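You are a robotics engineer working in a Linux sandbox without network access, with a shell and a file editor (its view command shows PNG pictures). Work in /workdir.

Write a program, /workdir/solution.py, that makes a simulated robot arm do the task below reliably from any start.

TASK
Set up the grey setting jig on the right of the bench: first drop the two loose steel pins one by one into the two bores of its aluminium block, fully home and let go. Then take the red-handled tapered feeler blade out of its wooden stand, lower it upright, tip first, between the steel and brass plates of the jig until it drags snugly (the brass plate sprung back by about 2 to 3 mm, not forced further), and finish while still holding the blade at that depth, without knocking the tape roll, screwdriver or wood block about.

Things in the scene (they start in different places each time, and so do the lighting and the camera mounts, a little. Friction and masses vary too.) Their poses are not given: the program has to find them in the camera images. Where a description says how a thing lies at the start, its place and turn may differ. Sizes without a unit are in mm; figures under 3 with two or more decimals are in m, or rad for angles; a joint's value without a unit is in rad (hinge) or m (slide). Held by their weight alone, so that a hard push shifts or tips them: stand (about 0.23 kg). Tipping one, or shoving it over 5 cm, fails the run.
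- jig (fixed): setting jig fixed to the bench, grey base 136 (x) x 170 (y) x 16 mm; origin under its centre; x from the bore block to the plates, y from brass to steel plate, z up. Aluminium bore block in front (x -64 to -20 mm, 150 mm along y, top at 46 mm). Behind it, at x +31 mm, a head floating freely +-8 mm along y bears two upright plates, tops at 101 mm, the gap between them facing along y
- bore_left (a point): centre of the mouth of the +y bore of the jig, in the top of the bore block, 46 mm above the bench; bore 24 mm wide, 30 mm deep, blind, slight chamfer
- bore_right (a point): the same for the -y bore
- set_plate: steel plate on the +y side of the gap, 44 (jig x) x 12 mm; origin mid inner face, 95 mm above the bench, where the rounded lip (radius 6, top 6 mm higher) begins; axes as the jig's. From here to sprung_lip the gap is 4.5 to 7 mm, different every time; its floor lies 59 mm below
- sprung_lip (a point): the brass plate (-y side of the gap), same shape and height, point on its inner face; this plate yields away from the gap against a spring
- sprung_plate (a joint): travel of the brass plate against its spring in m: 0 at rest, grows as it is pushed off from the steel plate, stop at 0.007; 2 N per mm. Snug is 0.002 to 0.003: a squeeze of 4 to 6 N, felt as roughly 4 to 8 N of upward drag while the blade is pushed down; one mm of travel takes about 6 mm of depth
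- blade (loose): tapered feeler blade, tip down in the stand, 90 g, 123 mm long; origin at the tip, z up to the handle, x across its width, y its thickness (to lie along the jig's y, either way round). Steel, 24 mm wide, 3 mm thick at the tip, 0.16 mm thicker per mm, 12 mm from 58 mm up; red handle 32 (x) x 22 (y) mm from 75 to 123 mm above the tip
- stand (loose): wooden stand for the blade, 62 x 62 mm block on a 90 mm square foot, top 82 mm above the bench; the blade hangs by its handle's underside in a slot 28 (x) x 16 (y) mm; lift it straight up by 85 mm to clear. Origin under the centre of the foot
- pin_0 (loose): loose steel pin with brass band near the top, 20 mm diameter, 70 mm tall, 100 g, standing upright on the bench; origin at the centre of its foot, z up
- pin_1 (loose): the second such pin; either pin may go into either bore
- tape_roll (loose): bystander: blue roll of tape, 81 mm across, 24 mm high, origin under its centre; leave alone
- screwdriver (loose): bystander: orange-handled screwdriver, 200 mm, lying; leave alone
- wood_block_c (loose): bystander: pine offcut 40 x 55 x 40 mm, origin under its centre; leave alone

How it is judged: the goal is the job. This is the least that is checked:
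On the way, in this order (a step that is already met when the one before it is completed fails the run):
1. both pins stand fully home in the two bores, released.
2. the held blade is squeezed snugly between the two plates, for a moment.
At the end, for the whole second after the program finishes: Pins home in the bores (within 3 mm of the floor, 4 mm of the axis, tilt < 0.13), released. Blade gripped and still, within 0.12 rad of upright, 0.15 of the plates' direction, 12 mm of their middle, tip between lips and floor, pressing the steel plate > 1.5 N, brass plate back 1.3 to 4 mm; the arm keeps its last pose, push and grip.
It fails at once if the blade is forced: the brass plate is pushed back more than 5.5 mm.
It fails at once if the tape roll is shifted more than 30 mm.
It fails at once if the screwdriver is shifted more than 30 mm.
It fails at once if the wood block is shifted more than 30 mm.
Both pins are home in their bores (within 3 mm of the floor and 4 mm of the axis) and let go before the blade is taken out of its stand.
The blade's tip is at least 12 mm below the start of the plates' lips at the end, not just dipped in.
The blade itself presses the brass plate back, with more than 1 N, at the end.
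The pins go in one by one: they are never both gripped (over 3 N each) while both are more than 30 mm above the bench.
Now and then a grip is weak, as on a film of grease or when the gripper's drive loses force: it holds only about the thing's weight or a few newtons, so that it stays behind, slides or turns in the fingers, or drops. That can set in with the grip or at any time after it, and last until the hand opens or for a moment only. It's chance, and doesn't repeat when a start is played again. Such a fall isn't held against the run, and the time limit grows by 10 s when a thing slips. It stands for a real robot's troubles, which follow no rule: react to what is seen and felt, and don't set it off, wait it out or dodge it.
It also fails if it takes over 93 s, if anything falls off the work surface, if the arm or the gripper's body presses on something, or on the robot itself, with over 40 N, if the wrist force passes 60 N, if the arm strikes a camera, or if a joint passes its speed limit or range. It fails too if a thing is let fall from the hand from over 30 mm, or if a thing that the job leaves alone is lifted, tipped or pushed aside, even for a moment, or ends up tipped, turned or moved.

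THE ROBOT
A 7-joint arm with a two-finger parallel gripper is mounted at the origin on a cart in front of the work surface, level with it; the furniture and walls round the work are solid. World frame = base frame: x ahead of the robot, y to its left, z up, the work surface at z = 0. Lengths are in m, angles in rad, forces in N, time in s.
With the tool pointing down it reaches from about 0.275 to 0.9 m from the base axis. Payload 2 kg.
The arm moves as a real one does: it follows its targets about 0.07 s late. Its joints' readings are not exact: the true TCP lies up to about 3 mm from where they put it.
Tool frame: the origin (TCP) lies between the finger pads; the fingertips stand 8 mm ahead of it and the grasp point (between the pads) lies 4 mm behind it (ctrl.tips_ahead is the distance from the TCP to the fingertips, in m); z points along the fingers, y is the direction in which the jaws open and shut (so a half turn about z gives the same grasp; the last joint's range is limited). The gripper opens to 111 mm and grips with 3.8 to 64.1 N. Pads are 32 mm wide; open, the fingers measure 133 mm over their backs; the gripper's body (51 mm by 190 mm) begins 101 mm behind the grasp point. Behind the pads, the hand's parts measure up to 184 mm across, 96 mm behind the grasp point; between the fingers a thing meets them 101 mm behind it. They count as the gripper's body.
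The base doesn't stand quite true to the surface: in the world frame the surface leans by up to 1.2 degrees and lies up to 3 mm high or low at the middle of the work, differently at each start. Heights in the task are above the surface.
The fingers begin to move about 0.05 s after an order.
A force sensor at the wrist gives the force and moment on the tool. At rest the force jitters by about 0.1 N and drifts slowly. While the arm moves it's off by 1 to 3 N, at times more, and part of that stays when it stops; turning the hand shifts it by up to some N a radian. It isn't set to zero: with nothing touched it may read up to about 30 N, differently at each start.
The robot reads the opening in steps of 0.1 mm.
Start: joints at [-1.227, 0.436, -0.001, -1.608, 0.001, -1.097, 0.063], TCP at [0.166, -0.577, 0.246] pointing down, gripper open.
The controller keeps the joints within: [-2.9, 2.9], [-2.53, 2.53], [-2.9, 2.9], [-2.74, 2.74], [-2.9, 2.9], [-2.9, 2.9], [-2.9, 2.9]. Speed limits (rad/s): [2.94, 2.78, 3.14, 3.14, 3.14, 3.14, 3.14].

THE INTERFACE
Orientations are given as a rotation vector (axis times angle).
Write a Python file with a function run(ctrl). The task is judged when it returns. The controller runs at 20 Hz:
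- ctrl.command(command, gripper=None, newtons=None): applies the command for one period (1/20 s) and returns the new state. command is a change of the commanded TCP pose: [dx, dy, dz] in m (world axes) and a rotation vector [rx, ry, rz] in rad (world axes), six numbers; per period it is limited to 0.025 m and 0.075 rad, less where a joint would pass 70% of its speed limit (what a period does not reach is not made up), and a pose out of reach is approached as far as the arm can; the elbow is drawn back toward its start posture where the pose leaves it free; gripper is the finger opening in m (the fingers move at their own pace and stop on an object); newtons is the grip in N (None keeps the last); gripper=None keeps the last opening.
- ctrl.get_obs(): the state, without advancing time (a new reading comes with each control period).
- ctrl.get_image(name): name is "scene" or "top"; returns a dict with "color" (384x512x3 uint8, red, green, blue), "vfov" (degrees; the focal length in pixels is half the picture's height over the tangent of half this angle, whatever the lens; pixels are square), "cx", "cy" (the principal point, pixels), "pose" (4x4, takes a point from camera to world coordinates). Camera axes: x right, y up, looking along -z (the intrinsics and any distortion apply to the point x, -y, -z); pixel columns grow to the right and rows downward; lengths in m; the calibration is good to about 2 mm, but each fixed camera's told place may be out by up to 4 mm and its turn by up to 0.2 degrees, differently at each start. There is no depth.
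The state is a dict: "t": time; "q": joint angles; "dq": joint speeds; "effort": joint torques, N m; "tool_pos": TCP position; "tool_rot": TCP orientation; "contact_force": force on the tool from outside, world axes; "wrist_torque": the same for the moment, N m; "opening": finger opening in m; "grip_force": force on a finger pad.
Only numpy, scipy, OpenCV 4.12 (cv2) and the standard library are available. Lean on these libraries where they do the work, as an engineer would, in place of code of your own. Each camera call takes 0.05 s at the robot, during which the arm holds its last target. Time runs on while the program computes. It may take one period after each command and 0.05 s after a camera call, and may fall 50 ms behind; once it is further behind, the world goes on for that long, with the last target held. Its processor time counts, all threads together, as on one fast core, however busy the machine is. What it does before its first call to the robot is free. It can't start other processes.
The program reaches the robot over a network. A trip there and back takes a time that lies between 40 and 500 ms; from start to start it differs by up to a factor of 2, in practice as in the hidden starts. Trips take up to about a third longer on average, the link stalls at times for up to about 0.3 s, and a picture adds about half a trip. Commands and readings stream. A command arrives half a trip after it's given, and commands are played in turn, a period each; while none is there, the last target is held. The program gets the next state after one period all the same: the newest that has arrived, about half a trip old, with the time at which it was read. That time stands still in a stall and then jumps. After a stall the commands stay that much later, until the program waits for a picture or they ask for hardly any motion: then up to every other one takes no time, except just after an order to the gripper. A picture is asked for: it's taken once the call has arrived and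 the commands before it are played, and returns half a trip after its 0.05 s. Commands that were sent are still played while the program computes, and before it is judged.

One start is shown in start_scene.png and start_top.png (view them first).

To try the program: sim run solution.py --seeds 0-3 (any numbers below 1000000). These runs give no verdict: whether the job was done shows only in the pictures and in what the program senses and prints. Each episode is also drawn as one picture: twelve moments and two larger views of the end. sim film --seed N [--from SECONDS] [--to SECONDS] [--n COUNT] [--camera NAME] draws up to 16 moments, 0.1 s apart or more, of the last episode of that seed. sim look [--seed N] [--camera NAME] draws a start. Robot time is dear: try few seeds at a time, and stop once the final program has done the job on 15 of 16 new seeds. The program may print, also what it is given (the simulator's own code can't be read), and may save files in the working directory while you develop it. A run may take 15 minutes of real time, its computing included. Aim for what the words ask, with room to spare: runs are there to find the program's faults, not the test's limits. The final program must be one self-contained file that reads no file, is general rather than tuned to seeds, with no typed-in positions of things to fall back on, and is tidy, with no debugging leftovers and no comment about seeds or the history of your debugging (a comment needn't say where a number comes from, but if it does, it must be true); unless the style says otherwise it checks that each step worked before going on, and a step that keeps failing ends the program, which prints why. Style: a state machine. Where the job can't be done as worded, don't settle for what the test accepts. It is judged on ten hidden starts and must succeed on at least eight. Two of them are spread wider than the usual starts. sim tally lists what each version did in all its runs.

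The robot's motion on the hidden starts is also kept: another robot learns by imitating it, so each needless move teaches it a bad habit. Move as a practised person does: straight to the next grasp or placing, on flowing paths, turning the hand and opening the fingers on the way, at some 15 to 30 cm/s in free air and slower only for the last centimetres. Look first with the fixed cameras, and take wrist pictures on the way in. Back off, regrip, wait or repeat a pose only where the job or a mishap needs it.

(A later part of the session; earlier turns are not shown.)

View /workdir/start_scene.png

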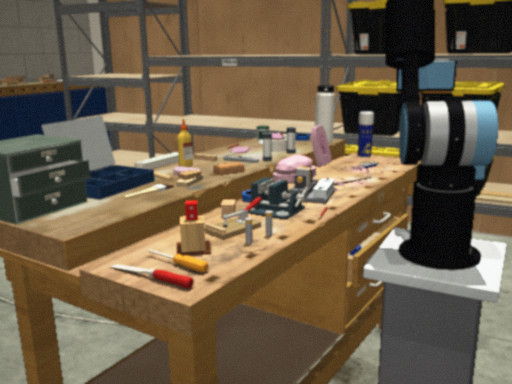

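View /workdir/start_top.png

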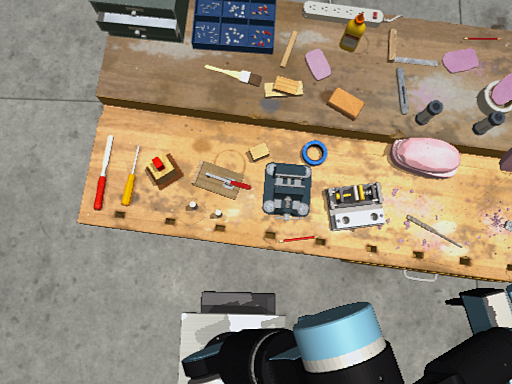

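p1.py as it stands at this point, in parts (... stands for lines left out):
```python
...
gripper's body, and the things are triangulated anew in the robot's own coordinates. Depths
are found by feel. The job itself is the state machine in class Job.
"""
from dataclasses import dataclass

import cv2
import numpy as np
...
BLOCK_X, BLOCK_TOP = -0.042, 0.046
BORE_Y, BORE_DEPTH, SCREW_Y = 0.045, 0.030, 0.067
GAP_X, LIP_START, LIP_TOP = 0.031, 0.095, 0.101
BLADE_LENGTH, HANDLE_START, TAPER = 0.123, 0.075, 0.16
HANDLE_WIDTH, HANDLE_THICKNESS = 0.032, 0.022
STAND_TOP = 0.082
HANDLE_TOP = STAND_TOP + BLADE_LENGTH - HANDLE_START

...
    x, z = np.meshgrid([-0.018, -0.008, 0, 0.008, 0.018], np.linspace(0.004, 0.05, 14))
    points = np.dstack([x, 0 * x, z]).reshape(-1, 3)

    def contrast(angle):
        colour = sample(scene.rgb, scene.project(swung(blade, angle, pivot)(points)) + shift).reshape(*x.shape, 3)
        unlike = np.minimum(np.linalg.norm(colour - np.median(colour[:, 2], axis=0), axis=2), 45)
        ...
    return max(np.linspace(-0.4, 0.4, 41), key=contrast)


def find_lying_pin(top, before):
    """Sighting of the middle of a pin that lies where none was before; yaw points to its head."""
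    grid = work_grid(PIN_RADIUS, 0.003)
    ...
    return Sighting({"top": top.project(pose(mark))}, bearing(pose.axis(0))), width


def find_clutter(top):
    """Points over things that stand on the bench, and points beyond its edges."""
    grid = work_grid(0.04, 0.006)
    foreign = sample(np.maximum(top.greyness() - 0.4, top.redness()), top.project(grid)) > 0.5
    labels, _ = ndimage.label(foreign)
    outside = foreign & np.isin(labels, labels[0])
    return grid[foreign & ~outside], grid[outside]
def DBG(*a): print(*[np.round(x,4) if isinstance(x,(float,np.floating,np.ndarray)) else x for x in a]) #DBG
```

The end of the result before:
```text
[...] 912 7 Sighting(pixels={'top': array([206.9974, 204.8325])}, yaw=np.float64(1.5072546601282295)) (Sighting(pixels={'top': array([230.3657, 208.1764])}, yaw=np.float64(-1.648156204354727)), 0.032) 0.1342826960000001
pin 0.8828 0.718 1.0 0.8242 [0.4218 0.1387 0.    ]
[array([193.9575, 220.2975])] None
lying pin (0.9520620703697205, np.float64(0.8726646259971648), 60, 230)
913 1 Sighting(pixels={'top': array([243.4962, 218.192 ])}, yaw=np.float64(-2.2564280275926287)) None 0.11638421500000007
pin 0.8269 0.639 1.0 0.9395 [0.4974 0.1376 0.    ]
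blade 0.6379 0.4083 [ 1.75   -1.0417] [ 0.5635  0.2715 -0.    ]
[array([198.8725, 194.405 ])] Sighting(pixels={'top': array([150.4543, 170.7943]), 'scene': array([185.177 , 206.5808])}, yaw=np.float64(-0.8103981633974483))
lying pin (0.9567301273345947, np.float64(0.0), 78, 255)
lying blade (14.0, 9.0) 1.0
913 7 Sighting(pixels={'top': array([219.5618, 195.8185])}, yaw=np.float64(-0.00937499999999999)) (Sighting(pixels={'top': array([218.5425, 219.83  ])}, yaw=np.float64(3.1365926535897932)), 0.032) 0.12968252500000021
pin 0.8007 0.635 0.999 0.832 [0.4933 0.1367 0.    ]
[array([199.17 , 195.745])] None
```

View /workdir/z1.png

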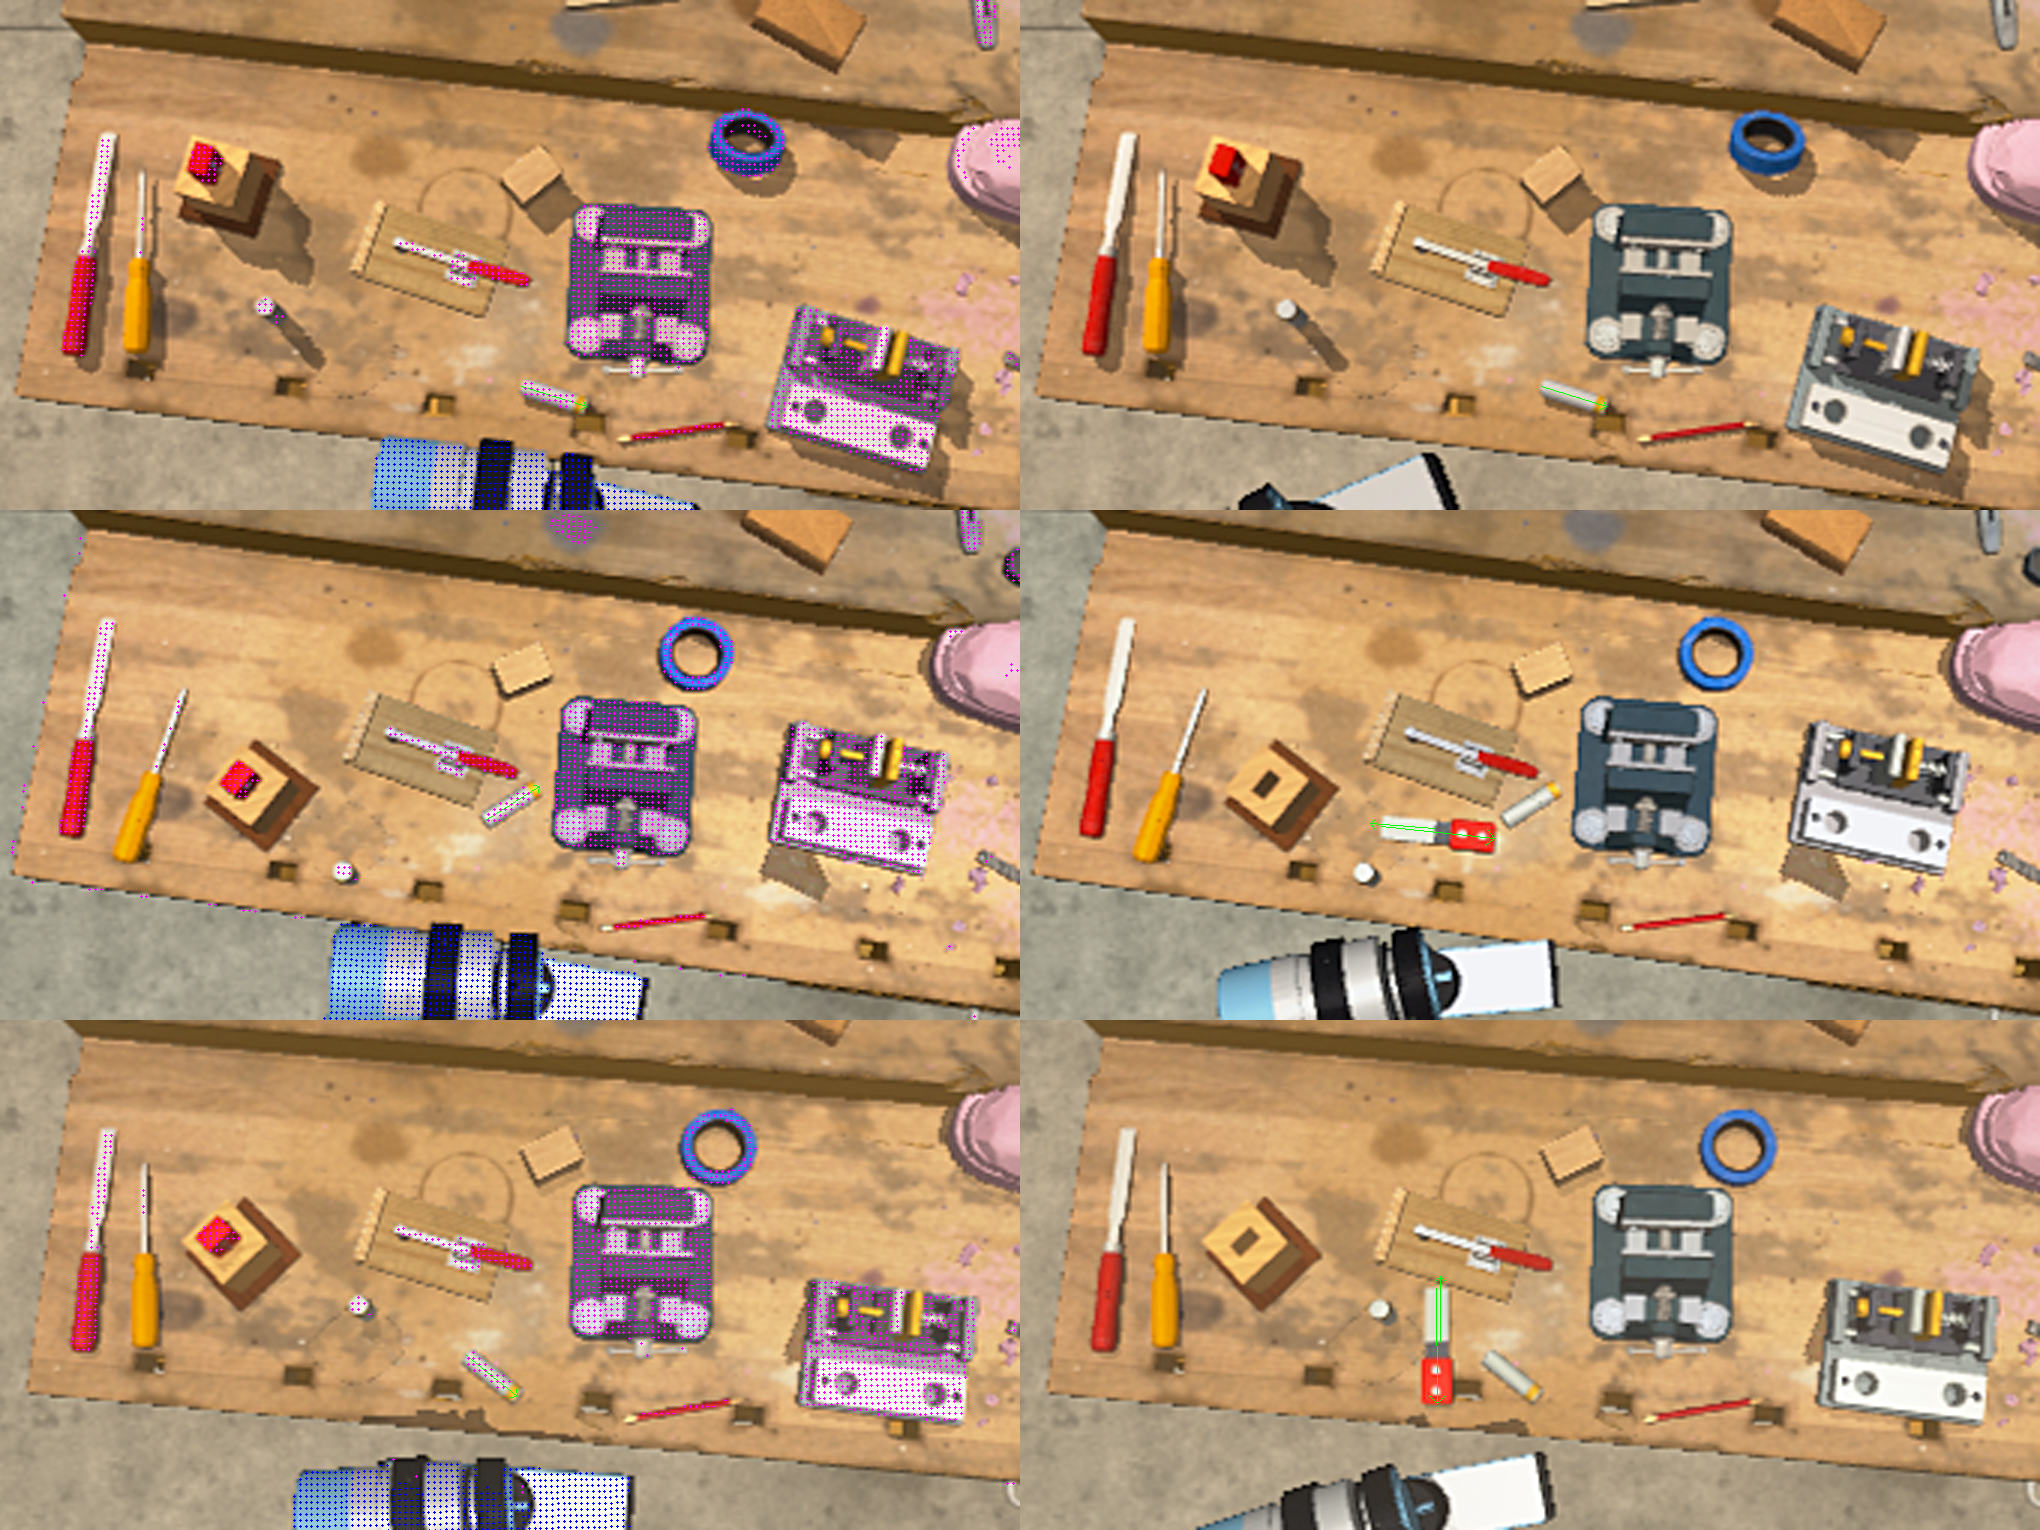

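```bash
cd /workdir; cat > t6.py <<'E'
from lib import *
import p1,sys
from p1 import *
def held(x): return Pose(x[3]['tool_pos'],Rotation.from_rotvec(x[3]['tool_rot']))*Pose(x[4][0],Rotation.from_rotvec(x[4][1]))
o=[]
for s in sys.argv[1:]:
    for x in logs(s)[1]:
        if x[1]=='scene' and x[0] in('carry_blade','aim_blade'):
            sh=x[5]['scene'][-1][1];p=Picture(x[2]);h=held(x)
            X,Z=np.meshgrid(np.arange(-.04,.04,.00025),np.arange(.16,-.01,-.0004))
            a=sample(p.rgb,p.project(h(np.dstack([X,0*X,Z]).reshape(-1,3))).reshape(*X.shape,2)+sh,cv2.INTER_CUBIC).clip(0,255).astype('u1')[...,::-1].copy()
            a[::4,[112,208]]=(0,255,0);a[[212,400],::4]=(0,255,0);o.append(a)
grid(o,5)
E
python3 t6.py 1 2 3 4 5 6 7 8 9 10
```

View /workdir/z1.png

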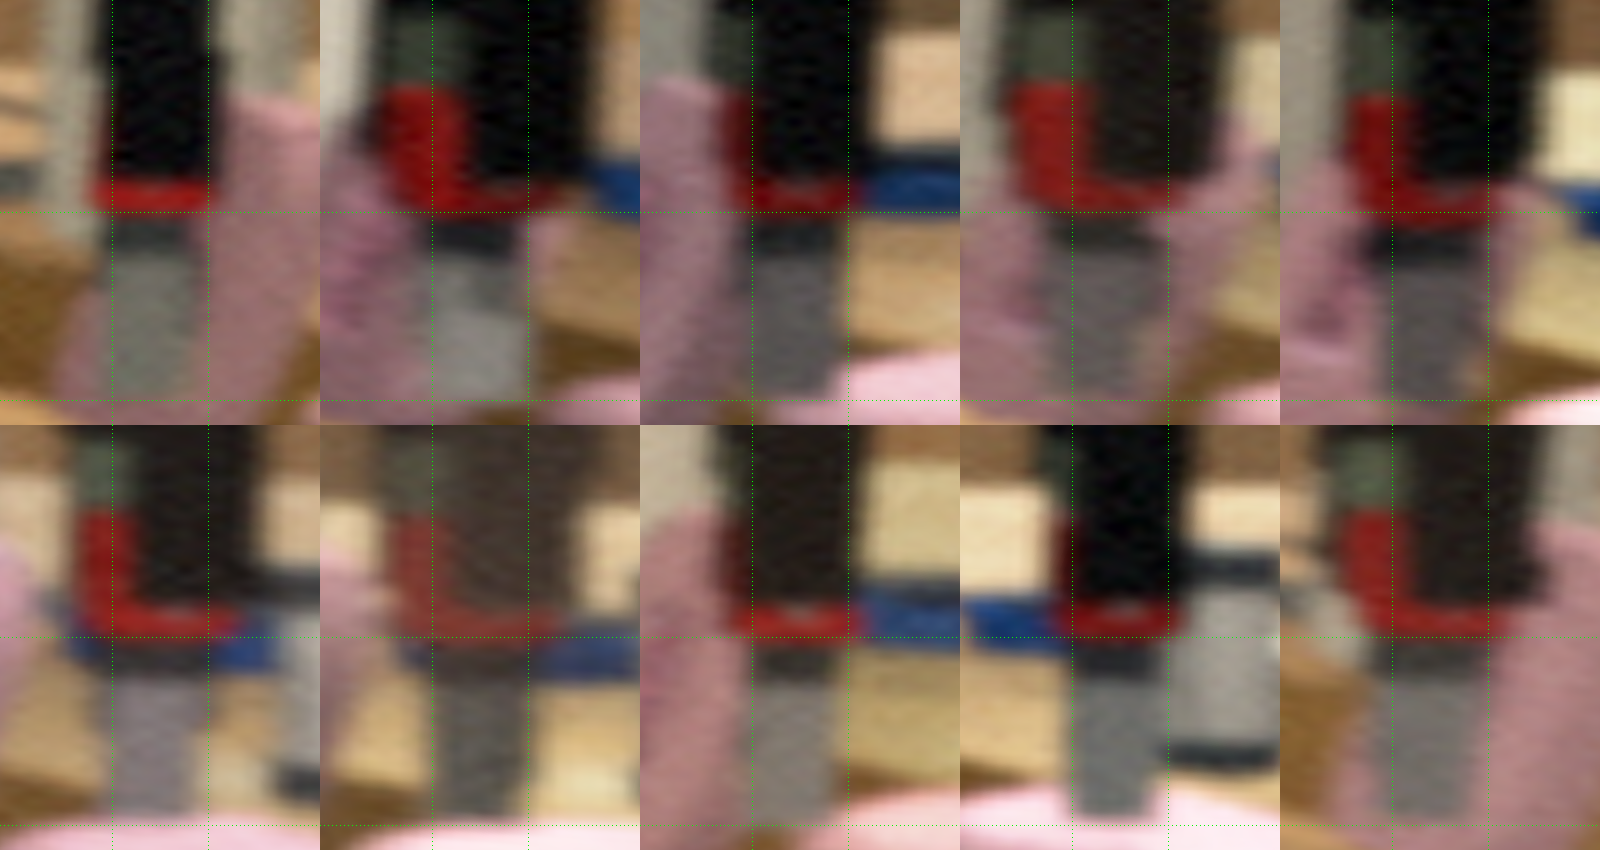

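```bash
cd /workdir; python3 - <<'E'
s=open('p1.py').read()
a=s.index("    def contrast(angle):");b=s.index("def find_lying_pin")
s=s[:a]+'''    def contrast(angle, offset):
        pixels = scene.project(swung(blade, angle, pivot)(points + [offset, 0, 0])) + shift
        colour = sample(scene.rgb, pixels).reshape(*x.shape, 3)
        unlike = np.minimum(np.linalg.norm(colour - colour[:, 2].mean(axis=0), axis=2), 45)
        return unlike[:, [0, 4]].mean() - 2 * unlike[:, 1:4].mean() - np.ptp(colour[:, 2].mean(axis=0))

    return max(np.linspace(-0.39, 0.39, 27),
               key=lambda angle: max(contrast(angle, offset) for offset in (-0.003, 0, 0.003)) - 30 * abs(angle))


'''+s[b:]
a=s.index("def find_clutter");b=s.index("def DBG(")
s=s[:a]+'''def find_clutter(top):
    """Points over things that stand on the bench, and points beyond its edges."""
    grid = work_grid(0.04, 0.006)
    grey, red = sample(top.greyness(), top.project(grid)), sample(top.redness(), top.project(grid))
    labels, _ = ndimage.label(ndimage.binary_opening(grey > 0.4))
    outside = ndimage.binary_dilation((labels > 0) & np.isin(labels, labels[1]))
    return grid[((grey > 0.9) | (red > 0.5)) & ~outside], grid[outside]
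'''+s[b:]
open('p1.py','w').write(s)

s=open('p2.py').read()
head=s[:s.index("class Dropped")]
search=s[s.index("class BoreSearch"):s.index("class DragRamp")]
open('p2.py','w').write(head+'''def wrist_angles(pose):
    """Rough bend of the wrist and angle of the last joint for a tool pose."""
    fingers = pose.axis(2)
    forearm = unit(0.7 * heading(bearing(pose.pos - 0.35 * fingers)) - UP)
    zero = unit(np.cross(fingers, forearm))
    return np.arccos(forearm @ fingers), np.arctan2(np.cross(zero, pose.axis(1)) @ fingers, zero @ pose.axis(1))


class Dropped(Exception):
    """The fingers have lost what they held."""


class GiveUp(Exception):
    """A step cannot be done."""


class Arm:
    """Streams poses to the controller and watches the grip. The hand's attitude is (yaw, pitch)."""

    def __init__(self, ctrl):
        self.ctrl = ctrl
        self.obs = ctrl.get_obs()
        self.target = self.tool
        self.attitude = np.array([bearing(self.target.axis(0)), 0.0])
        self.stride = np.zeros(3)
        self.held_width = None
        self.newtons = self.squeeze = 0.0

    @property
    def tool(self):
        return Pose(np.array(self.obs["tool_pos"]), Rotation.from_rotvec(np.array(self.obs["tool_rot"])))

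    @property
    def wrench(self):
        return np.concatenate([self.obs["contact_force"], self.obs["wrist_torque"]])

    @property
    def grip_is_weak(self):
        return self.squeeze > self.newtons or self.obs["grip_force"] < 0.85 * self.newtons

    def send(self, pos, opening=None):
        """Command a position, at the present attitude, for one period. True if a new reading came."""
        if self.held_width is not None:
            self.squeeze = MAX_GRIP if self.obs["grip_force"] < 0.85 * self.squeeze else self.newtons
        pose = Pose(pos, hand_rotation(*self.attitude))
        self.stride = pos - self.target.pos
        change = np.concatenate([self.stride, (pose.rot * self.target.rot.inv()).as_rotvec()])
        before, self.target = self.obs["t"], pose
        self.obs = self.ctrl.command(change, gripper=opening, newtons=self.squeeze or None)
        if self.held_width is not None and self.obs["opening"] < self.held_width - 0.004:
            self.held_width = None
            self.brake()
            raise Dropped
        return self.obs["t"] > before

    def nudge(self, offset):
        return self.send(self.target.pos + offset)

    def brake(self):
        for stride in np.outer([0.66, 0.33, 0.0], self.stride):
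            self.nudge(stride)

    def rest(self, periods):
        """Hold still for some new readings; returns their mean wrench."""
        readings = []
        while len(readings) < periods:
            if self.send(self.target.pos):
                readings.append(self.wrench)
        return np.mean(readings, axis=0)

    def picture(self, name):
        picture = Picture(self.ctrl.get_image(name))
        self.obs = self.ctrl.get_obs()
        return picture

    def confirm_pose(self):
        """At rest in free air: let the readings catch up, and make up any motion the controller cut short."""
        for _ in range(10):
            if np.linalg.norm(self.tool.pos - self.target.pos) < 0.002:
                return
            self.rest(1)
        goal, self.target = self.target.pos, self.tool
        self.slide(goal)
        self.rest(4)

    def travel(self, path, attitude=None, speed=CRUISE_SPEED, end_speed=0.0, opening=None, until=None):
        """Follow a path, turning the hand while it moves across the bench. False if until stopped it."""
        start = self.attitude
        turn = np.zeros(2) if attitude is None else attitude - start
        while True:
            points = timed(path, speed, end_speed)
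            across = np.linalg.norm(np.diff(points[:, :2], axis=0, prepend=path[:1, :2]), axis=1)
            share = np.cumsum((across > 1e-5) + 1e-3)
            share /= share[-1]
            share = share * share * (3 - 2 * share)
            if np.diff(share, prepend=0).max() * np.linalg.norm(turn) <= TURN_RATE * DT:
                break
            speed *= 0.85
        for point, part in zip(points, share):
            if until is not None and until():
                self.brake()
                return False
            self.attitude = start + part * turn
            self.send(point, opening)
            opening = None
        return True

    def slide(self, goal, attitude=None, speed=0.1, end_speed=0.0):
        self.travel(np.array([self.target.pos, goal]), attitude, speed, end_speed)

    def feel_down(self, lowest, free, speed):
        """Lower the hand until it bears on something or the TCP is at the height lowest."""
        fresh = True
        while self.target.pos[2] > lowest:
            if np.linalg.norm((self.wrench - free)[:3]) > TOUCH_FORCE:
                self.ease_off()
                return
            fresh = self.nudge(-speed * DT * fresh * UP)

    def ease_off(self):
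        """Take back the lead that the command has over the stopped hand."""
        self.nudge((self.tool.pos[2] - self.target.pos[2]) * UP)

    def attitude_for(self, yaw, pitch, place):
        """This attitude or the same grasp a half turn round: the least turn that the wrist can make."""
        def cost(option):
            bend, last = np.transpose([
                wrist_angles(Pose(pos, hand_rotation(*attitude))) for pos, attitude
                in zip(np.linspace(self.target.pos, place, 7), np.linspace(self.attitude, option, 7))])
            return (abs(option[0] - self.attitude[0]) + 20 * max(np.abs(np.unwrap(last)).max() - 2.4, 0)
                    + 20 * max(0.3 - bend.min(), 0))

        nearest = round((self.attitude[0] - yaw) / np.pi)
        return min((np.array([yaw + k * np.pi, pitch * (-1) ** k]) for k in range(nearest - 1, nearest + 2)), key=cost)

    def close(self, newtons):
        self.newtons = self.squeeze = newtons
        self.send(self.target.pos, 0.0)
        self.rest(2)

    def has_gripped(self, width):
        """Wait for the closing fingers to stop; True if they hold something of this width."""
        for _ in range(8):
            if not self.grip_is_weak and self.obs["opening"] < width + 0.002:
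                break
            self.rest(1)
        if abs(self.obs["opening"] - width) < 0.003:
            self.held_width = width
        return self.held_width is not None

    def release(self, opening):
        self.held_width = None
        self.send(self.target.pos, opening)
        for _ in range(30):
            if self.obs["opening"] > opening - 0.008:
                return
            self.rest(1)
        raise GiveUp("the fingers do not open")


# ---------------------------------------------------------------------------- the job

HOVER = 0.025
LEAN = np.pi / 4          # a fallen thing is gripped leaning one way and is upright leaning the other
SNUG_TRAVEL = 0.0025


@dataclass(frozen=True)
class Grasp:
    """How a thing is held. Distances run along it from its foot or tip."""
    length: float
    width: float
    newtons: float
    upright: float        # to the TCP, when it is taken standing
    leaning: float        # to the TCP, when it is taken lying, to be stood up
    balance: float        # to the TCP, when it is only moved, lying

    @property
    def opening(self):
        return self.width + 0.024


PIN = Grasp(PIN_LENGTH, 2 * PIN_RADIUS, 20.0, 0.048, 0.053, 0.035)
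BLADE = Grasp(BLADE_LENGTH, HANDLE_THICKNESS, 35.0, 0.102, 0.098, 0.092)


def deadband(value, width):
    return value * max(0.0, 1 - width / (np.linalg.norm(value) + 1e-9))


def give_way(force):
    """A small sideways step that yields to a sideways force."""
    return np.append(np.clip(deadband(force[:2], 1.2) * 5e-5, -3e-4, 3e-4), 0)


'''+search+'''class DragRamp:
    """Finds the depth at which the blade begins to spread the plates.

    From there the drag grows in proportion to depth. Its slope depends on friction, but the
    depth past the onset gives the brass plate's travel whatever the friction is.
    """

    def __init__(self, gap_width):
        self.onset = (np.clip(gap_width, 0.0045, 0.007) - TIP_THICKNESS) / TAPER
        self.slope = 0.0
        self.onsets, self.slopes = np.meshgrid(np.arange(-0.012, 0.029, 0.00025), np.geomspace(50, 700, 40))
        self.prior = 3 * np.log1p(((self.onsets - self.onset) / 0.005) ** 2) + (np.log(self.slopes / 160) / 0.4) ** 2
        self.count, self.total, self.squares = 3, 0.0, 0.0

    def add(self, depth, drag):
        error = drag - self.slopes * np.maximum(depth - self.onsets, 0)
        self.count, self.total, self.squares = self.count + 1, self.total + error, self.squares + error ** 2
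        best = np.argmin((self.squares - self.total ** 2 / self.count) / 0.4 ** 2 + self.prior)
        self.onset, self.slope = self.onsets.flat[best], self.slopes.flat[best]


class Job:
    """Each state is a method that checks its own result and returns the next state."""

    def __init__(self, ctrl):
        self.arm = Arm(ctrl)
        self.cameras = Cameras(self.arm)
        self.first_view = self.jig = self.blade = self.gap_y = self.gap_width = None
        self.pins = []            # top-view pixels of the pins that still stand on the bench
        self.empty_bores = [-BORE_Y, BORE_Y]
        self.grasp = PIN
        self.in_hand = None       # pose of the held thing in the tool frame
        self.taken_at = None      # TCP position at which it was gripped
        self.fallen = None        # pose of a thing that lies on its side
        self.free = None          # wrench with nothing touched
        self.ramp = None
        self.setbacks = {}

    def run(self):
        state = self.look
        while state is not None:
            DBG('==',state.__name__,self.arm.obs['t']) #DBG
            try:
                state = state()
            except Dropped:
                state = self.retry(f"the {self.thing} slipped from the fingers", self.look_again, 4)

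    def retry(self, why, state, limit=3):
        self.setbacks[why] = self.setbacks.get(why, 0) + 1
        if self.setbacks[why] > limit:
            raise GiveUp(f"{why}, {self.setbacks[why]} times")
        print(f"{self.arm.obs['t']:.1f} s: {why}")
        return state

    # Where things are, by the cameras' latest alignment.

    def on_jig(self, x, y, z):
        return self.cameras.locate(self.jig) + about_z(self.jig.yaw).apply([x - BLOCK_X, y, z - BLOCK_TOP])

    def mouth(self):
        return self.on_jig(BLOCK_X, self.empty_bores[0], BLOCK_TOP)

    def lips(self):
        return self.on_jig(GAP_X, self.gap_y, LIP_START)

    def stand(self):
        return self.cameras.locate(self.blade) - HANDLE_TOP * UP

    def bench_height(self, point):
        if not self.cameras.shifts["scene"]:
            return 0.0
        a, b = self.on_jig(BLOCK_X, 0, 0), self.stand()
        return a[2] + (b - a)[2] * ((point - a)[:2] @ (b - a)[:2]) / np.sum((b - a)[:2] ** 2)

    def above_bench(self, pixel, height):
        return self.cameras.at_height(pixel, self.bench_height(self.cameras.at_height(pixel, height)) + height)

    def pin_foot(self, pixel):
        return self.above_bench(pixel, PIN_LENGTH) - PIN_LENGTH * UP

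    # The hand and what it holds.

    @property
    def thing(self):
        return "pin" if self.empty_bores else "blade"

    def held(self):
        return self.arm.tool * self.in_hand

    def held_askew(self):
        return abs(self.in_hand.axis(2)[0]) > 0.5

    def upright_pitch(self):
        """The hand's pitch at which the held thing is upright."""
        x, _, z = self.in_hand.axis(2)
        return -np.arctan2(x, -z)

    def tool_for(self, point, attitude=None):
        """Where the TCP must be for the held thing's foot or tip to be at point."""
        return point - hand_rotation(*(self.arm.attitude if attitude is None else attitude)).apply(self.in_hand.pos)

    def depth_below(self, point):
        """How far the held thing reaches below point: as read, and as already commanded."""
        return point[2] - self.held().pos[2], point[2] - self.arm.target(self.in_hand.pos)[2]

    def note_grip(self, pose):
        """Record how the thing that had this pose sits in the hand, centred by the jaws."""
        self.in_hand = self.arm.tool.inv() * pose
        DBG('inhand',self.in_hand.pos*1e3) #DBG
        self.in_hand.pos[1] = 0.0
        self.taken_at = self.arm.target.pos

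    def side_view(self):
        return self.cameras.latest["scene"], self.held(), self.cameras.shift("scene", self.arm.target.pos)

    def camera_yaw(self):
        """The yaw at which both cameras can see the gripper's body over the jig."""
        return bearing(self.on_jig(0, 0, 0) - self.cameras.latest["scene"].eye) + 0.15

    def pin_grip_yaw(self, foot):
        """The yaw nearest to camera_yaw at which the open fingers clear the pin's neighbours."""
        others = [(self.pin_foot(p), PIN_RADIUS) for p in self.pins[1:]] + [(self.stand(), STAND_RADIUS)]
        half = np.array([0.016, PIN.opening / 2 + 0.011])
        wanted = self.camera_yaw()

        def cost(turn):
            frame = about_z(-wanted - turn)
            room = min(np.linalg.norm(np.maximum(np.abs(frame.apply(place - foot)[:2]) - half, 0)) - radius
                       for place, radius in others)
            return abs(turn) + 200 * max(0.010 - room, 0)

        return wanted + min(np.linspace(-0.8, 1.5, 24), key=cost)

    def route(self, goal, hang, leave, arrive):
        """An arch to goal for a hand whose lowest part is hang below the TCP, clear of the loose things."""
        start = self.arm.target.pos
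        obstacles = [(self.pin_foot(p), PIN_RADIUS, PIN_LENGTH) for p in self.pins]
        obstacles += [(self.stand(), STAND_RADIUS, STAND_TOP), (self.stand(), 0.02, HANDLE_TOP)]

        def brushes(path, place, radius, height):
            distance = np.linalg.norm((path - place)[:, :2], axis=1)
            near = distance < min(radius + 0.04, distance[0] - 0.005, distance[-1] - 0.005)
            return np.any(near & (path[:, 2] - hang < place[2] + height + 0.01))

        for extra in np.arange(0, 0.1, 0.015):
            path = arch(start, goal, CLEAR_HEIGHT + hang + extra / 2, (leave + extra) * UP, (arrive + extra) * UP)
            if not any(brushes(path, *obstacle) for obstacle in obstacles):
                break
        return path

    def reach(self, goal, attitude, arrive):
        """Bring the empty hand to goal, opening it on the way."""
        leave = 0.035 if self.arm.target.pos[2] < CLEAR_HEIGHT else 0.0
        self.arm.travel(self.route(goal, 0.02, leave, arrive), attitude, opening=self.grasp.opening)
        self.free = self.arm.wrench

    def carry(self, point, attitude, leave):
        """Carry the thing until its lower end is at point. False if the grip weakens as it is lifted."""
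        arm = self.arm
        hang = np.linalg.norm(self.in_hand.pos) + (0.0 if self.empty_bores else 0.015)

        def weak_at_lift():
            return arm.grip_is_weak and np.linalg.norm((arm.target.pos - self.taken_at)[:2]) < 1e-4

        path = self.route(self.tool_for(point, attitude), hang, leave, 0.003)
        return arm.travel(path, attitude, until=weak_at_lift)

    # The states of the job.

    def look(self):
        top, scene = self.cameras.look("top"), self.cameras.look("scene")
        self.jig = find_jig(top, scene)
        self.blade = find_standing_blade(top, scene)
        self.pins = find_standing_pins(top, scene)[:2]
        for name, seen in (("the jig", self.jig), ("the blade", self.blade), ("both pins", len(self.pins) == 2)):
            if not seen:
                return self.retry(f"cannot see {name}", self.look)
        self.first_view = top
        self.gap_y, self.gap_width = find_gap(top, self.jig)
        self.pins.sort(key=lambda pixel: np.linalg.norm(pixel - self.jig.pixels["top"]))
        return self.grip_pin

    def grip_pin(self):
        arm, pixel = self.arm, self.pins[0]
        foot = self.pin_foot(pixel)
        attitude = np.array([self.pin_grip_yaw(foot), 0.0])
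        if self.cameras.shifts["top"]:
            self.reach(foot + PIN.upright * UP, attitude, 0.04)
        else:
            self.reach(foot + (PIN_LENGTH + HOVER) * UP, attitude, 0.003)
            arm.rest(2)
            self.cameras.align("scene", "top")
            self.free = arm.wrench
            goal = self.pin_foot(pixel) + PIN.upright * UP
            arm.travel(rounded([arm.target.pos, goal + 0.025 * UP, goal]))
        arm.close(PIN.newtons)
        self.cameras.align("top")
        if not arm.has_gripped(PIN.width):
            return self.retry("the fingers missed the pin", self.look_again)
        self.note_grip(Pose(self.pin_foot(self.pins.pop(0)), about_z(0)))
        return self.carry_pin

    def carry_pin(self):
        arm, above = self.arm, self.mouth() + HOVER * UP
        askew = self.held_askew()
        attitude = self.upright_attitude(self.jig.yaw + np.pi / 2, above) if askew else np.array([self.camera_yaw(), 0])
        if not self.carry(above, attitude, 0.09 if askew else 0.04):
            return self.retry("the grip on the pin is weak", self.regrip)
        arm.rest(2)
        if askew:
            arm.confirm_pose()
        else:
            self.cameras.align("scene", "top")
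            self.in_hand = self.in_hand * Pose((pin_rise(*self.side_view()) or 0.0) * UP, about_z(0))
        self.free = arm.wrench
        return self.insert_pin

    def upright_attitude(self, yaw, place):
        """The attitude at yaw, or a half turn from it, that holds the thing upright."""
        return self.arm.easiest(yaw, [self.upright_pitch()] * 2, place)

    def insert_pin(self):
        arm, mouth, search = self.arm, self.mouth(), BoreSearch()
        arm.slide(self.tool_for(mouth + 0.012 * UP), end_speed=0.05)
        for _ in range(10):
            depth = self.lower_pin(mouth)
            DBG('depth',depth*1e3,(self.held().pos-mouth)*1e3,arm.wrench-self.free) #DBG
            if depth > BORE_DEPTH - 0.004:
                return self.release_pin
            if depth > 0.012:
                arm.release(PIN.opening)
                return self.retry("the pin stopped short in the bore", self.look_again)
            print(f"{arm.obs['t']:.1f} s: the pin landed on the rim")
            arm.rest(3)
            pressed, tried = arm.rest(4), self.held().pos
            arm.slide(arm.target.pos + 0.003 * UP)
            arm.rest(2)
            self.free = arm.rest(3)
            offset = search.missed((tried - mouth)[:2], self.way_to_bore(pressed - self.free))
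            mouth[2] = max(tried[2], mouth[2] - 0.003)
            arm.slide(self.tool_for(np.append(mouth[:2] + offset, tried[2] + 0.003)))
        raise GiveUp("the pin does not find the bore")

    def lower_pin(self, mouth):
        """Lower the pin, slowly at the bore's mouth and floor, until it bears; returns its depth."""
        arm, fresh = self.arm, True
        brisk = 0.025 if self.held_askew() else 0.05
        while True:
            force = (arm.wrench - self.free)[:3]
            depth, ahead = self.depth_below(mouth)
            if force[2] > min(TOUCH_FORCE + np.linalg.norm(force[:2]), 8) or depth > BORE_DEPTH + 0.004:
                arm.ease_off()
                return depth
            speed = np.interp(ahead, [-0.012, -0.002, 0.004, 0.009, BORE_DEPTH - 0.009, BORE_DEPTH - 0.002],
                              [0.05, TOUCH_SPEED, TOUCH_SPEED, brisk, brisk, 0.7 * TOUCH_SPEED])
            fresh = arm.nudge((give_way(force) - speed * DT * UP) * fresh)

    def way_to_bore(self, wrench):
        """Direction from a pin on the rim toward the bore; the longer, the surer."""
        force = wrench[:3]
        lever = self.held().pos - self.arm.tool(-SENSOR_BEHIND_TCP * UP)
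        moment = wrench[3:] - np.cross(lever, force)
        load = max(force[2], 2.0)
        contact = np.array([-moment[1], moment[0]]) / load
        DBG('rim',force,contact*1e3) #DBG
        hint = -contact / max(PIN_RADIUS, np.linalg.norm(contact)) + 6 * deadband(force[:2] / load, 0.15)
        return hint * min(1.0, 2.5 / (np.linalg.norm(hint) + 1e-9))

    def release_pin(self):
        self.arm.release(PIN.opening)
        self.empty_bores.pop(0)
        if not self.empty_bores:
            return self.grip_blade
        return self.grip_pin if self.pins else self.look_again

    def grip_blade(self):
        arm, self.grasp = self.arm, BLADE
        rise = (HANDLE_TOP - BLADE_LENGTH) * UP
        goal = self.stand() + rise + BLADE.upright * UP
        self.reach(goal, arm.easiest(self.blade.yaw, [0, 0], goal), 0.04)
        arm.close(BLADE.newtons)
        self.cameras.align("top")
        if not arm.has_gripped(BLADE.width):
            return self.retry("the fingers missed the blade", self.look_again)
        self.note_grip(Pose(self.stand() + rise, about_z(arm.attitude[0])))
        return self.carry_blade

    def carry_blade(self):
        above = self.lips() + (LIP_TOP - LIP_START + HOVER) * UP
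        across = abs(self.in_hand.axis(0)[1]) > 0.7
        if not self.carry(above, self.upright_attitude(self.jig.yaw + across * np.pi / 2, above), 0.085):
            return self.retry("the grip on the blade is weak", self.regrip)
        return self.aim_blade

    def aim_blade(self):
        """See whether the blade has slid or turned in the fingers, and allow for it."""
        arm = self.arm
        arm.rest(2)
        self.cameras.look("scene")
        arm.confirm_pose()
        self.free = arm.wrench
        if not self.held_askew():
            self.in_hand = self.in_hand * Pose((blade_rise(*self.side_view()) or 0.0) * UP, about_z(0))
            pivot = (self.in_hand.pos[2] - 0.008 + BLADE_LENGTH) / 2
            swing = blade_swing(*self.side_view(), pivot)
            DBG('aim',self.in_hand.pos*1e3,swing) #DBG
            if abs(swing) > 0.07:
                self.in_hand = swung(self.in_hand, swing, pivot)
        return self.set_blade

    def set_blade(self):
        arm, lips, fresh = self.arm, self.lips(), True
        self.ramp = DragRamp(self.gap_width)
        attitude = np.array([arm.attitude[0], self.upright_pitch()])
        arm.slide(self.tool_for(lips + 0.018 * UP, attitude), attitude, end_speed=0.04)
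        while True:
            force = (arm.wrench - self.free)[:3]
            depth, ahead = self.depth_below(lips)
            if force[2] > 8 or (force[2] > TOUCH_FORCE and depth < 0.004):
                arm.ease_off()
                push = force @ heading(self.jig.yaw + np.pi / 2)
                tries = self.setbacks.get("the blade met a lip", 0)
                self.gap_y += 0.004 * (np.sign(push) if abs(push) > 0.3 * force[2] else (tries + 1) * (-1) ** tries)
                return self.retry("the blade met a lip", self.withdraw_blade, 5)
            if fresh and depth > -0.008:
                self.ramp.add(depth, force[2])
            left = self.ramp.onset + SNUG_TRAVEL / TAPER - ahead
            if left < 1e-4:
                return self.check_blade
            speed = np.interp(ahead, [-0.018, -0.008, 0.004], [0.04, 0.016, 0.011])
            fresh = arm.nudge((give_way(force) - min(speed * DT, left) * UP) * fresh)

    def check_blade(self):
        """The blade is set if the plates drag on it and it has kept its place in the fingers."""
        arm = self.arm
        drag = (arm.rest(4) - self.free)[2]
        self.cameras.look("scene")
        slid = 0.0 if self.held_askew() else blade_rise(*self.side_view()) or 0.0
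        DBG('blade depth',self.depth_below(self.lips())[0]*1e3,'onset',self.ramp.onset*1e3,'guess',(self.gap_width-.003)/.16e-3,'k',self.ramp.slope/1e3,'drag',drag,'slid',slid*1e3) #DBG
        if drag < 1.0:
            return self.retry("the plates do not drag on the blade", self.withdraw_blade)
        if abs(slid) > 0.0035 or arm.obs["grip_force"] < 4:
            arm.release(self.grasp.width + 0.012)
            arm.close(self.grasp.newtons)
            if not arm.has_gripped(self.grasp.width):
                raise Dropped
            return self.retry("the blade slid in the fingers", self.withdraw_blade)
        travel = (self.depth_below(self.lips())[0] - self.ramp.onset) * TAPER
        print(f"done: pins home, blade held with the brass plate back about {travel * 1e3:.1f} mm, drag {drag:.1f} N")
        return None

    # The states that follow a mishap.

    def withdraw_blade(self):
        rise = self.depth_below(self.lips())[1] + LIP_TOP - LIP_START + HOVER
        self.arm.slide(self.arm.target.pos + rise * UP)
        return self.aim_blade

    def regrip(self):
        """Put the thing back where it was taken and take it afresh."""
        arm, place = self.arm, self.taken_at
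        if arm.target.pos[2] > place[2] + 0.03:
            arm.slide(place + 0.03 * UP)
        if arm.target.pos[2] > place[2]:
            arm.rest(3)
            arm.feel_down(place[2], arm.wrench, 1.4 * TOUCH_SPEED)
        arm.release(self.grasp.width + 0.016)
        arm.slide(place)
        arm.close(arm.newtons)
        if not arm.has_gripped(self.grasp.width):
            raise Dropped
        return self.carry_pin if self.empty_bores else self.carry_blade

    def look_again(self):
        """Draw the hand in, out of the cameras' way, and find the thing that got away."""
        arm = self.arm
        arm.release(self.grasp.opening)
        side = bearing(arm.target.pos)
        goal = 0.31 * heading(side) + 0.21 * UP
        self.reach(goal, arm.easiest(side, [0, 0], goal), 0.0)
        arm.rest(4)
        top, scene = self.cameras.look("top"), self.cameras.look("scene")
        arm.confirm_pose()
        state = self.refind_pin(top, scene) if self.empty_bores else self.refind_blade(top, scene)
        return state or self.retry(f"the {self.thing} is nowhere that it can be picked up", self.look_again, 2)

    def refind_pin(self, top, scene):
        self.pins = [pixel for pixel in find_standing_pins(top, scene)
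                     if np.linalg.norm(self.pin_foot(pixel) - self.on_jig(0, 0, 0)) > 0.1][:len(self.empty_bores)]
        self.pins.sort(key=lambda pixel: np.linalg.norm(pixel - self.jig.pixels["top"]))
        if len(self.pins) == len(self.empty_bores):
            return self.grip_pin
        seen = find_lying_pin(top, self.first_view)
        if seen is not None:
            middle = self.above_bench(seen.pixels["top"], PIN_RADIUS)
            self.fallen = Pose(middle - PIN_LENGTH / 2 * heading(seen.yaw), lying(seen.yaw))
            return self.plan_pickup
        home = Pose(self.mouth() - BORE_DEPTH * UP, about_z(0))
        rise = pin_rise(scene, home, self.cameras.shift("scene", home.pos))
        return self.release_pin if rise is not None and abs(rise) < 0.004 else None

    def refind_blade(self, top, scene):
        standing = find_standing_blade(top, scene)
        if standing is not None and np.linalg.norm(standing.pixels["top"] - self.blade.pixels["top"]) < 15:
            self.blade = standing
            return self.grip_blade
        found = find_lying_blade(top, self.first_view)
        if found is None:
            return None
        seen, width = found
        middle = self.above_bench(seen.pixels["top"], (HANDLE_WIDTH + HANDLE_THICKNESS - width) / 2)
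        roll = about_z(0 if width == HANDLE_WIDTH else np.pi / 2)
        self.fallen = Pose(middle - (HANDLE_START + BLADE_LENGTH) / 2 * heading(seen.yaw), lying(seen.yaw) * roll)
        self.grasp = replace(BLADE, width=width)
        return self.plan_pickup

    def crowding(self):
        """A function that rates how much is in the way of a leaning grip on the thing laid at a given place."""
        things, edge = find_clutter(self.cameras.latest["top"])
        local, length = self.fallen.inv()(things), self.grasp.length
        side = (things - self.fallen.pos) @ np.cross(UP, self.fallen.axis(2))
        things = things[(np.abs(side) > 0.024) | (np.abs(local[:, 2] - length / 2) > length / 2 + 0.012)]
        things = np.vstack([things, circle(self.stand(), STAND_RADIUS + 0.01, count=60)[:, :3]])

        def count(points, foot, yaw, first, last, half_width):
            along, across = (points - foot) @ heading(yaw), (points - foot) @ heading(yaw + np.pi / 2)
            return np.sum((along > first) & (along < last) & (np.abs(across) < half_width))

        def rate(foot, yaw, margin):
            grip = self.grasp.leaning
            bend, _ = wrist_angles(Pose(foot + grip * heading(yaw), hand_rotation(yaw, LEAN)))
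            return (count(things, foot, yaw, -margin, grip + 0.05, 0.035 + margin / 2)
                    + count(things, foot, yaw, grip + 0.045, grip + 0.15, 0.11)
                    + count(edge, foot, yaw, -margin, length + margin, 1.5 * margin) + 100 * max(0.6 - bend, 0))

        return rate

    def plan_pickup(self):
        crowded = self.crowding()(self.fallen.pos, bearing(self.fallen.axis(2)), 0.0) > 2
        return self.move_fallen if crowded else self.grip_fallen

    def take_fallen(self, along, pitch):
        """Grip the lying thing with the fingers just off the bench, which they find by feel."""
        arm, direction = self.arm, self.fallen.axis(2)
        place = self.fallen.pos + along * direction
        place[2] = self.bench_height(place) + 0.008 * np.cos(pitch) + 0.016 * np.sin(pitch)
        self.reach(place + 0.035 * UP, arm.easiest(bearing(direction), [pitch, -pitch], place), 0.05)
        arm.rest(3)
        arm.confirm_pose()
        free = arm.wrench
        arm.feel_down(place[2] + 0.006, free, 2 * TOUCH_SPEED)
        arm.feel_down(place[2] - 0.008, free, 0.7 * TOUCH_SPEED)
        DBG('touch',(arm.tool.pos-place)*1e3,arm.obs['q'],wrist_angles(arm.tool)) #DBG
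        arm.nudge(0.001 * UP)
        arm.close(FALLEN_GRIP)
        if not arm.has_gripped(self.grasp.width):
            return False
        self.note_grip(self.fallen)
        return True

    def grip_fallen(self):
        if not self.take_fallen(self.grasp.leaning, LEAN):
            return self.retry(f"the fingers missed the fallen {self.thing}", self.look_again, 2)
        return self.carry_pin if self.empty_bores else self.carry_blade

    def move_fallen(self):
        """Lay the fallen thing at the nearest place and turn at which the leaning hand has room."""
        arm, rate, along = self.arm, self.crowding(), self.grasp.balance
        middle, yaw = self.fallen(along * UP), bearing(self.fallen.axis(2))
        options = [(np.array([x, y, 0]), turn) for x in np.linspace(-0.12, 0.06, 7)
                   for y in np.linspace(-0.12, 0.36, 13) for turn in np.radians(np.arange(-150, 151, 30))]
        options.sort(key=lambda option: np.linalg.norm(option[0]) + 0.05 * abs(option[1]))
        for shift, turn in options:
            if rate(middle + shift - along * heading(yaw + turn), yaw + turn, 0.03) < 1:
                break
        else:
            raise GiveUp(f"there is no room to stand the fallen {self.thing} up")
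        DBG('move',middle,yaw,shift,turn) #DBG
        if not self.take_fallen(along, 0.0):
            return self.retry(f"the fingers missed the fallen {self.thing}", self.look_again, 2)
        goal = arm.target.pos + shift
        last_joint = wrap(bearing(goal) - arm.attitude[0] - turn)
        attitude = np.array([bearing(goal) - np.clip(last_joint, -2.7, 2.7), 0.0])
        arm.travel(self.route(goal + 0.018 * UP, 0.01, 0.08, 0.06), attitude)
        arm.rest(4)
        arm.feel_down(goal[2] - 0.025, arm.wrench, TOUCH_SPEED)
        self.fallen = self.held()
        arm.release(self.grasp.opening)
        return self.grip_fallen


def run(ctrl):
    try:
        Job(ctrl).run()
    except GiveUp as reason:
        print(f"stopped: {reason}")
''')
s=open('p2.py').read()
s=s.replace('''    def attitude_for(self, yaw, pitch, place):
        """This attitude or the same grasp a half turn round: the least turn that the wrist can make."""''','''    def easiest(self, yaw, pitches, place):
        """Of yaw and its half turn, each with its pitch, the attitude that the wrist reaches most easily."""''').replace("pitch * (-1) ** k])","pitches[k % 2]])")
s=s.replace("CLEAR_HEIGHT = 0.125      # above the vise, the clamp and the jig\n","CLEAR_HEIGHT = 0.125      # above the vise, the clamp and the jig\nTOUCH_SPEED, TOUCH_FORCE = 0.010, 3.0\nMAX_GRIP = 60.0\nSENSOR_BEHIND_TCP = 0.214\n")
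s=s.replace("SNUG_TRAVEL = 0.0025\n","FALLEN_GRIP = 40.0\nSNUG_TRAVEL = 0.0025\n")
s=s.replace('''            picture = self.look(name)
''','''            picture = self.look(name)
            self.arm.await_reading()
''')
s=s.replace('''    def confirm_pose(self):
        """At rest in free air: let the readings catch up, and make up any motion the controller cut short."""
        for _ in range(10):
            if np.linalg.norm(self.tool.pos - self.target.pos) < 0.002:
                return
            self.rest(1)
        goal, self.target = self.target.pos, self.tool
        self.slide(goal)
        self.rest(4)
''','''    def await_reading(self):
        """Let the readings catch up with a stopped hand; True if they show it at its target."""
        for _ in range(10):
            if np.linalg.norm(self.tool.pos - self.target.pos) < 0.0025:
                return True
            self.rest(1)
        return False

    def confirm_pose(self):
        """Make up any motion that the controller has cut short."""
        if not self.await_reading():
            DBG('RESYNC',self.tool.pos-self.target.pos,self.obs['q']) #DBG
            goal, attitude, self.target = self.target.pos, self.attitude, self.tool
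            self.attitude = attitude + wrap(self.tool.rot.as_euler("ZYX")[:2] - attitude)
            self.slide(goal, attitude)
            self.rest(4)
''')
open('p2.py','w').write(s)
s=open('p1.py').read()
s=s.replace("import dataclass\n","import dataclass, replace\n").replace("STAND_TOP = 0.082","STAND_TOP, STAND_RADIUS = 0.082, 0.044").replace("BLADE_LENGTH, HANDLE_START, TAPER = 0.123, 0.075, 0.16","BLADE_LENGTH, HANDLE_START, TIP_THICKNESS, TAPER = 0.123, 0.075, 0.003, 0.16")
open('p1.py','w').write(s)
E
python3 t5.py | head -10
cat > drop1.py <<'E'

class HOOK:
    def __init__(s): s.n={}
    def __call__(s,rec,g,n):
        if rec.state.startswith('carry'):
            e=len(rec.job.empty_bores); s.n[e]=s.n.get(e,0)+1; k={2:13,1:-9,0:19}[e]
            if s.n[e]==k: return .026,n
            if s.n[e]==k+4: return 0.,n
        return g,n
E
echo "grep -v -E '^ *(pin|jig|blade 0|hand|gap|id|printed|seed.*drawn)'" > f.sh
sh go.sh 12 drop1.py | sh f.sh
```

```text
1 [ 1.5   0.   -0.09  0.21  2.  ]
2 [ 1.    0.   -0.18  0.18  0.5 ]
3 [ 0.5   0.03 -0.09  0.21  1.  ]
4 [ 2.5   0.03 -0.09  0.24  2.  ]
5 [-3.   -0.03 -0.15  0.18 -3.5 ]
6 [ 1.5   0.   -0.12  0.21  2.5 ]
7 [-0.5   0.03 -0.21  0.15  0.5 ]
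8 [ 0.    0.03 -0.09  0.21  0.  ]
9 [ 1.5   0.   -0.15  0.18  1.  ]
10 [ 2.    0.03 -0.09  0.21  3.5 ]
seed 12: ran (59.29 s, 0.8 s of it while the program computed)
  peaks (forces smoothed over 0.04 s; joint_speed as a share of its limit): {'wrist_N': 38.88, 'joint_speed': 0.7}
    == look 0.0
    == grip_pin 0.2333
    inhand [-0.44 -0.19 48.7 ]
    == carry_pin 5.15
    6.3 s: the pin slipped from the fingers
    == look_again 6.3
    lying pin (0.9147011041641235, np.float64(1.9198621771937625), 80, 216)
    == plan_pickup 8.3167
    == move_fallen 8.3167
    move [ 0.49 -0.04  0.01] -1.3061 [-0.03  0.12  0.  ] -1.0472
    touch [-0.04 -0.48  4.42] [ 0.07  0.65 -0.09 -2.04  0.12 -0.46  1.2 ] (np.float64(0.6108368556550757), np.float64(1.230243115795288))
    inhand [-35.42   0.06   3.06]
    == grip_fallen 18.7083
    RESYNC [0.   0.01 0.  ] [-0.33  0.56  0.02 -2.39  1.77 -0.57  0.33]
    touch [0.14 0.15 3.46] [-0.28  0.83 -0.22 -2.39  1.93 -0.96 -0.02] (np.float64(0.7343488451159749), np.float64(0.8996916533228595))
    inhand [-28.9   -0.02  46.07]
    == carry_pin 24.3583
    == insert_pin 27.4583
    depth -5.7711 [-1.24 -1.49  5.66] [ 0.86 -1.44 18.46 -3.06  0.42  0.13]
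    28.1 s: the pin landed on the rim
    rim [-0.28 -0.56  6.01] [-9.91  7.78]
    depth -0.1302 [ 2.75 -1.17 -0.  ] [ 0.74 -0.79 12.26 -2.12  0.28  0.09]
    29.7 s: the pin landed on the rim
    rim [ 0.14 -0.13  4.71] [-1.45 -4.52]
    depth -0.1217 [ 0.94  1.51 -0.02] [ 1.17 -0.37 13.17 -2.24  0.24  0.18]
    31.2 s: the pin landed on the rim
    rim [-0.16  0.02  4.27] [ 0.04 -5.15]
    depth 0.0092 [ 4.78  1.85 -0.12] [ 1.22 -0.78 12.6  -2.19  0.16  0.22]
    32.8 s: the pin landed on the rim
    rim [0.42 0.01 6.61] [ 3.38 11.94]
    depth 0.4719 [ 0.29 -4.75 -0.52] [ 0.25  0.69  7.29 -0.98  0.11  0.01]
    34.5 s: the pin landed on the rim
    rim [-0.02  0.49  3.76] [ 1.74 -3.56]
    depth -0.448 [-1.47  2.06  0.32] [ 1.52  0.46  8.08 -1.29 -0.08  0.27]
    36.1 s: the pin landed on the rim
    rim [0.05 0.12 2.33] [14.48 -0.59]
    depth 29.9051 [ -3.56  -3.27 -29.91] [ 1.37 -0.13  5.81 -0.97 -0.11  0.26]
    == release_pin 39.5083
    == grip_pin 39.7583
    inhand [-0.41  0.65 48.3 ]
    == carry_pin 43.2583
    slide -6.5 0.191
    == insert_pin 46.4167
    depth -1.0312 [ 0.05 -0.19  0.89] [-1.28  1.75  9.73  0.38  0.24  0.  ]
    47.2 s: the pin landed on the rim
    rim [-1.39  2.26 11.37] [ -0.14 -10.68]
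    depth 29.6226 [ -0.32   2.   -29.73] [-0.02  0.32 11.71  0.14  0.01  0.02]
    == release_pin 50.1167
    == grip_blade 50.4167
    inhand [  0.31   0.15 102.17]
    == carry_blade 54.0583
    55.5 s: the blade slipped from the fingers
    == look_again 55.5083
    lying blade (14.310833930969238, 9.838699340820312) 1.0
    == plan_pickup 57.675
    == move_fallen 57.675
    GIVEUP there is no room to stand the fallen blade up
1 run
```

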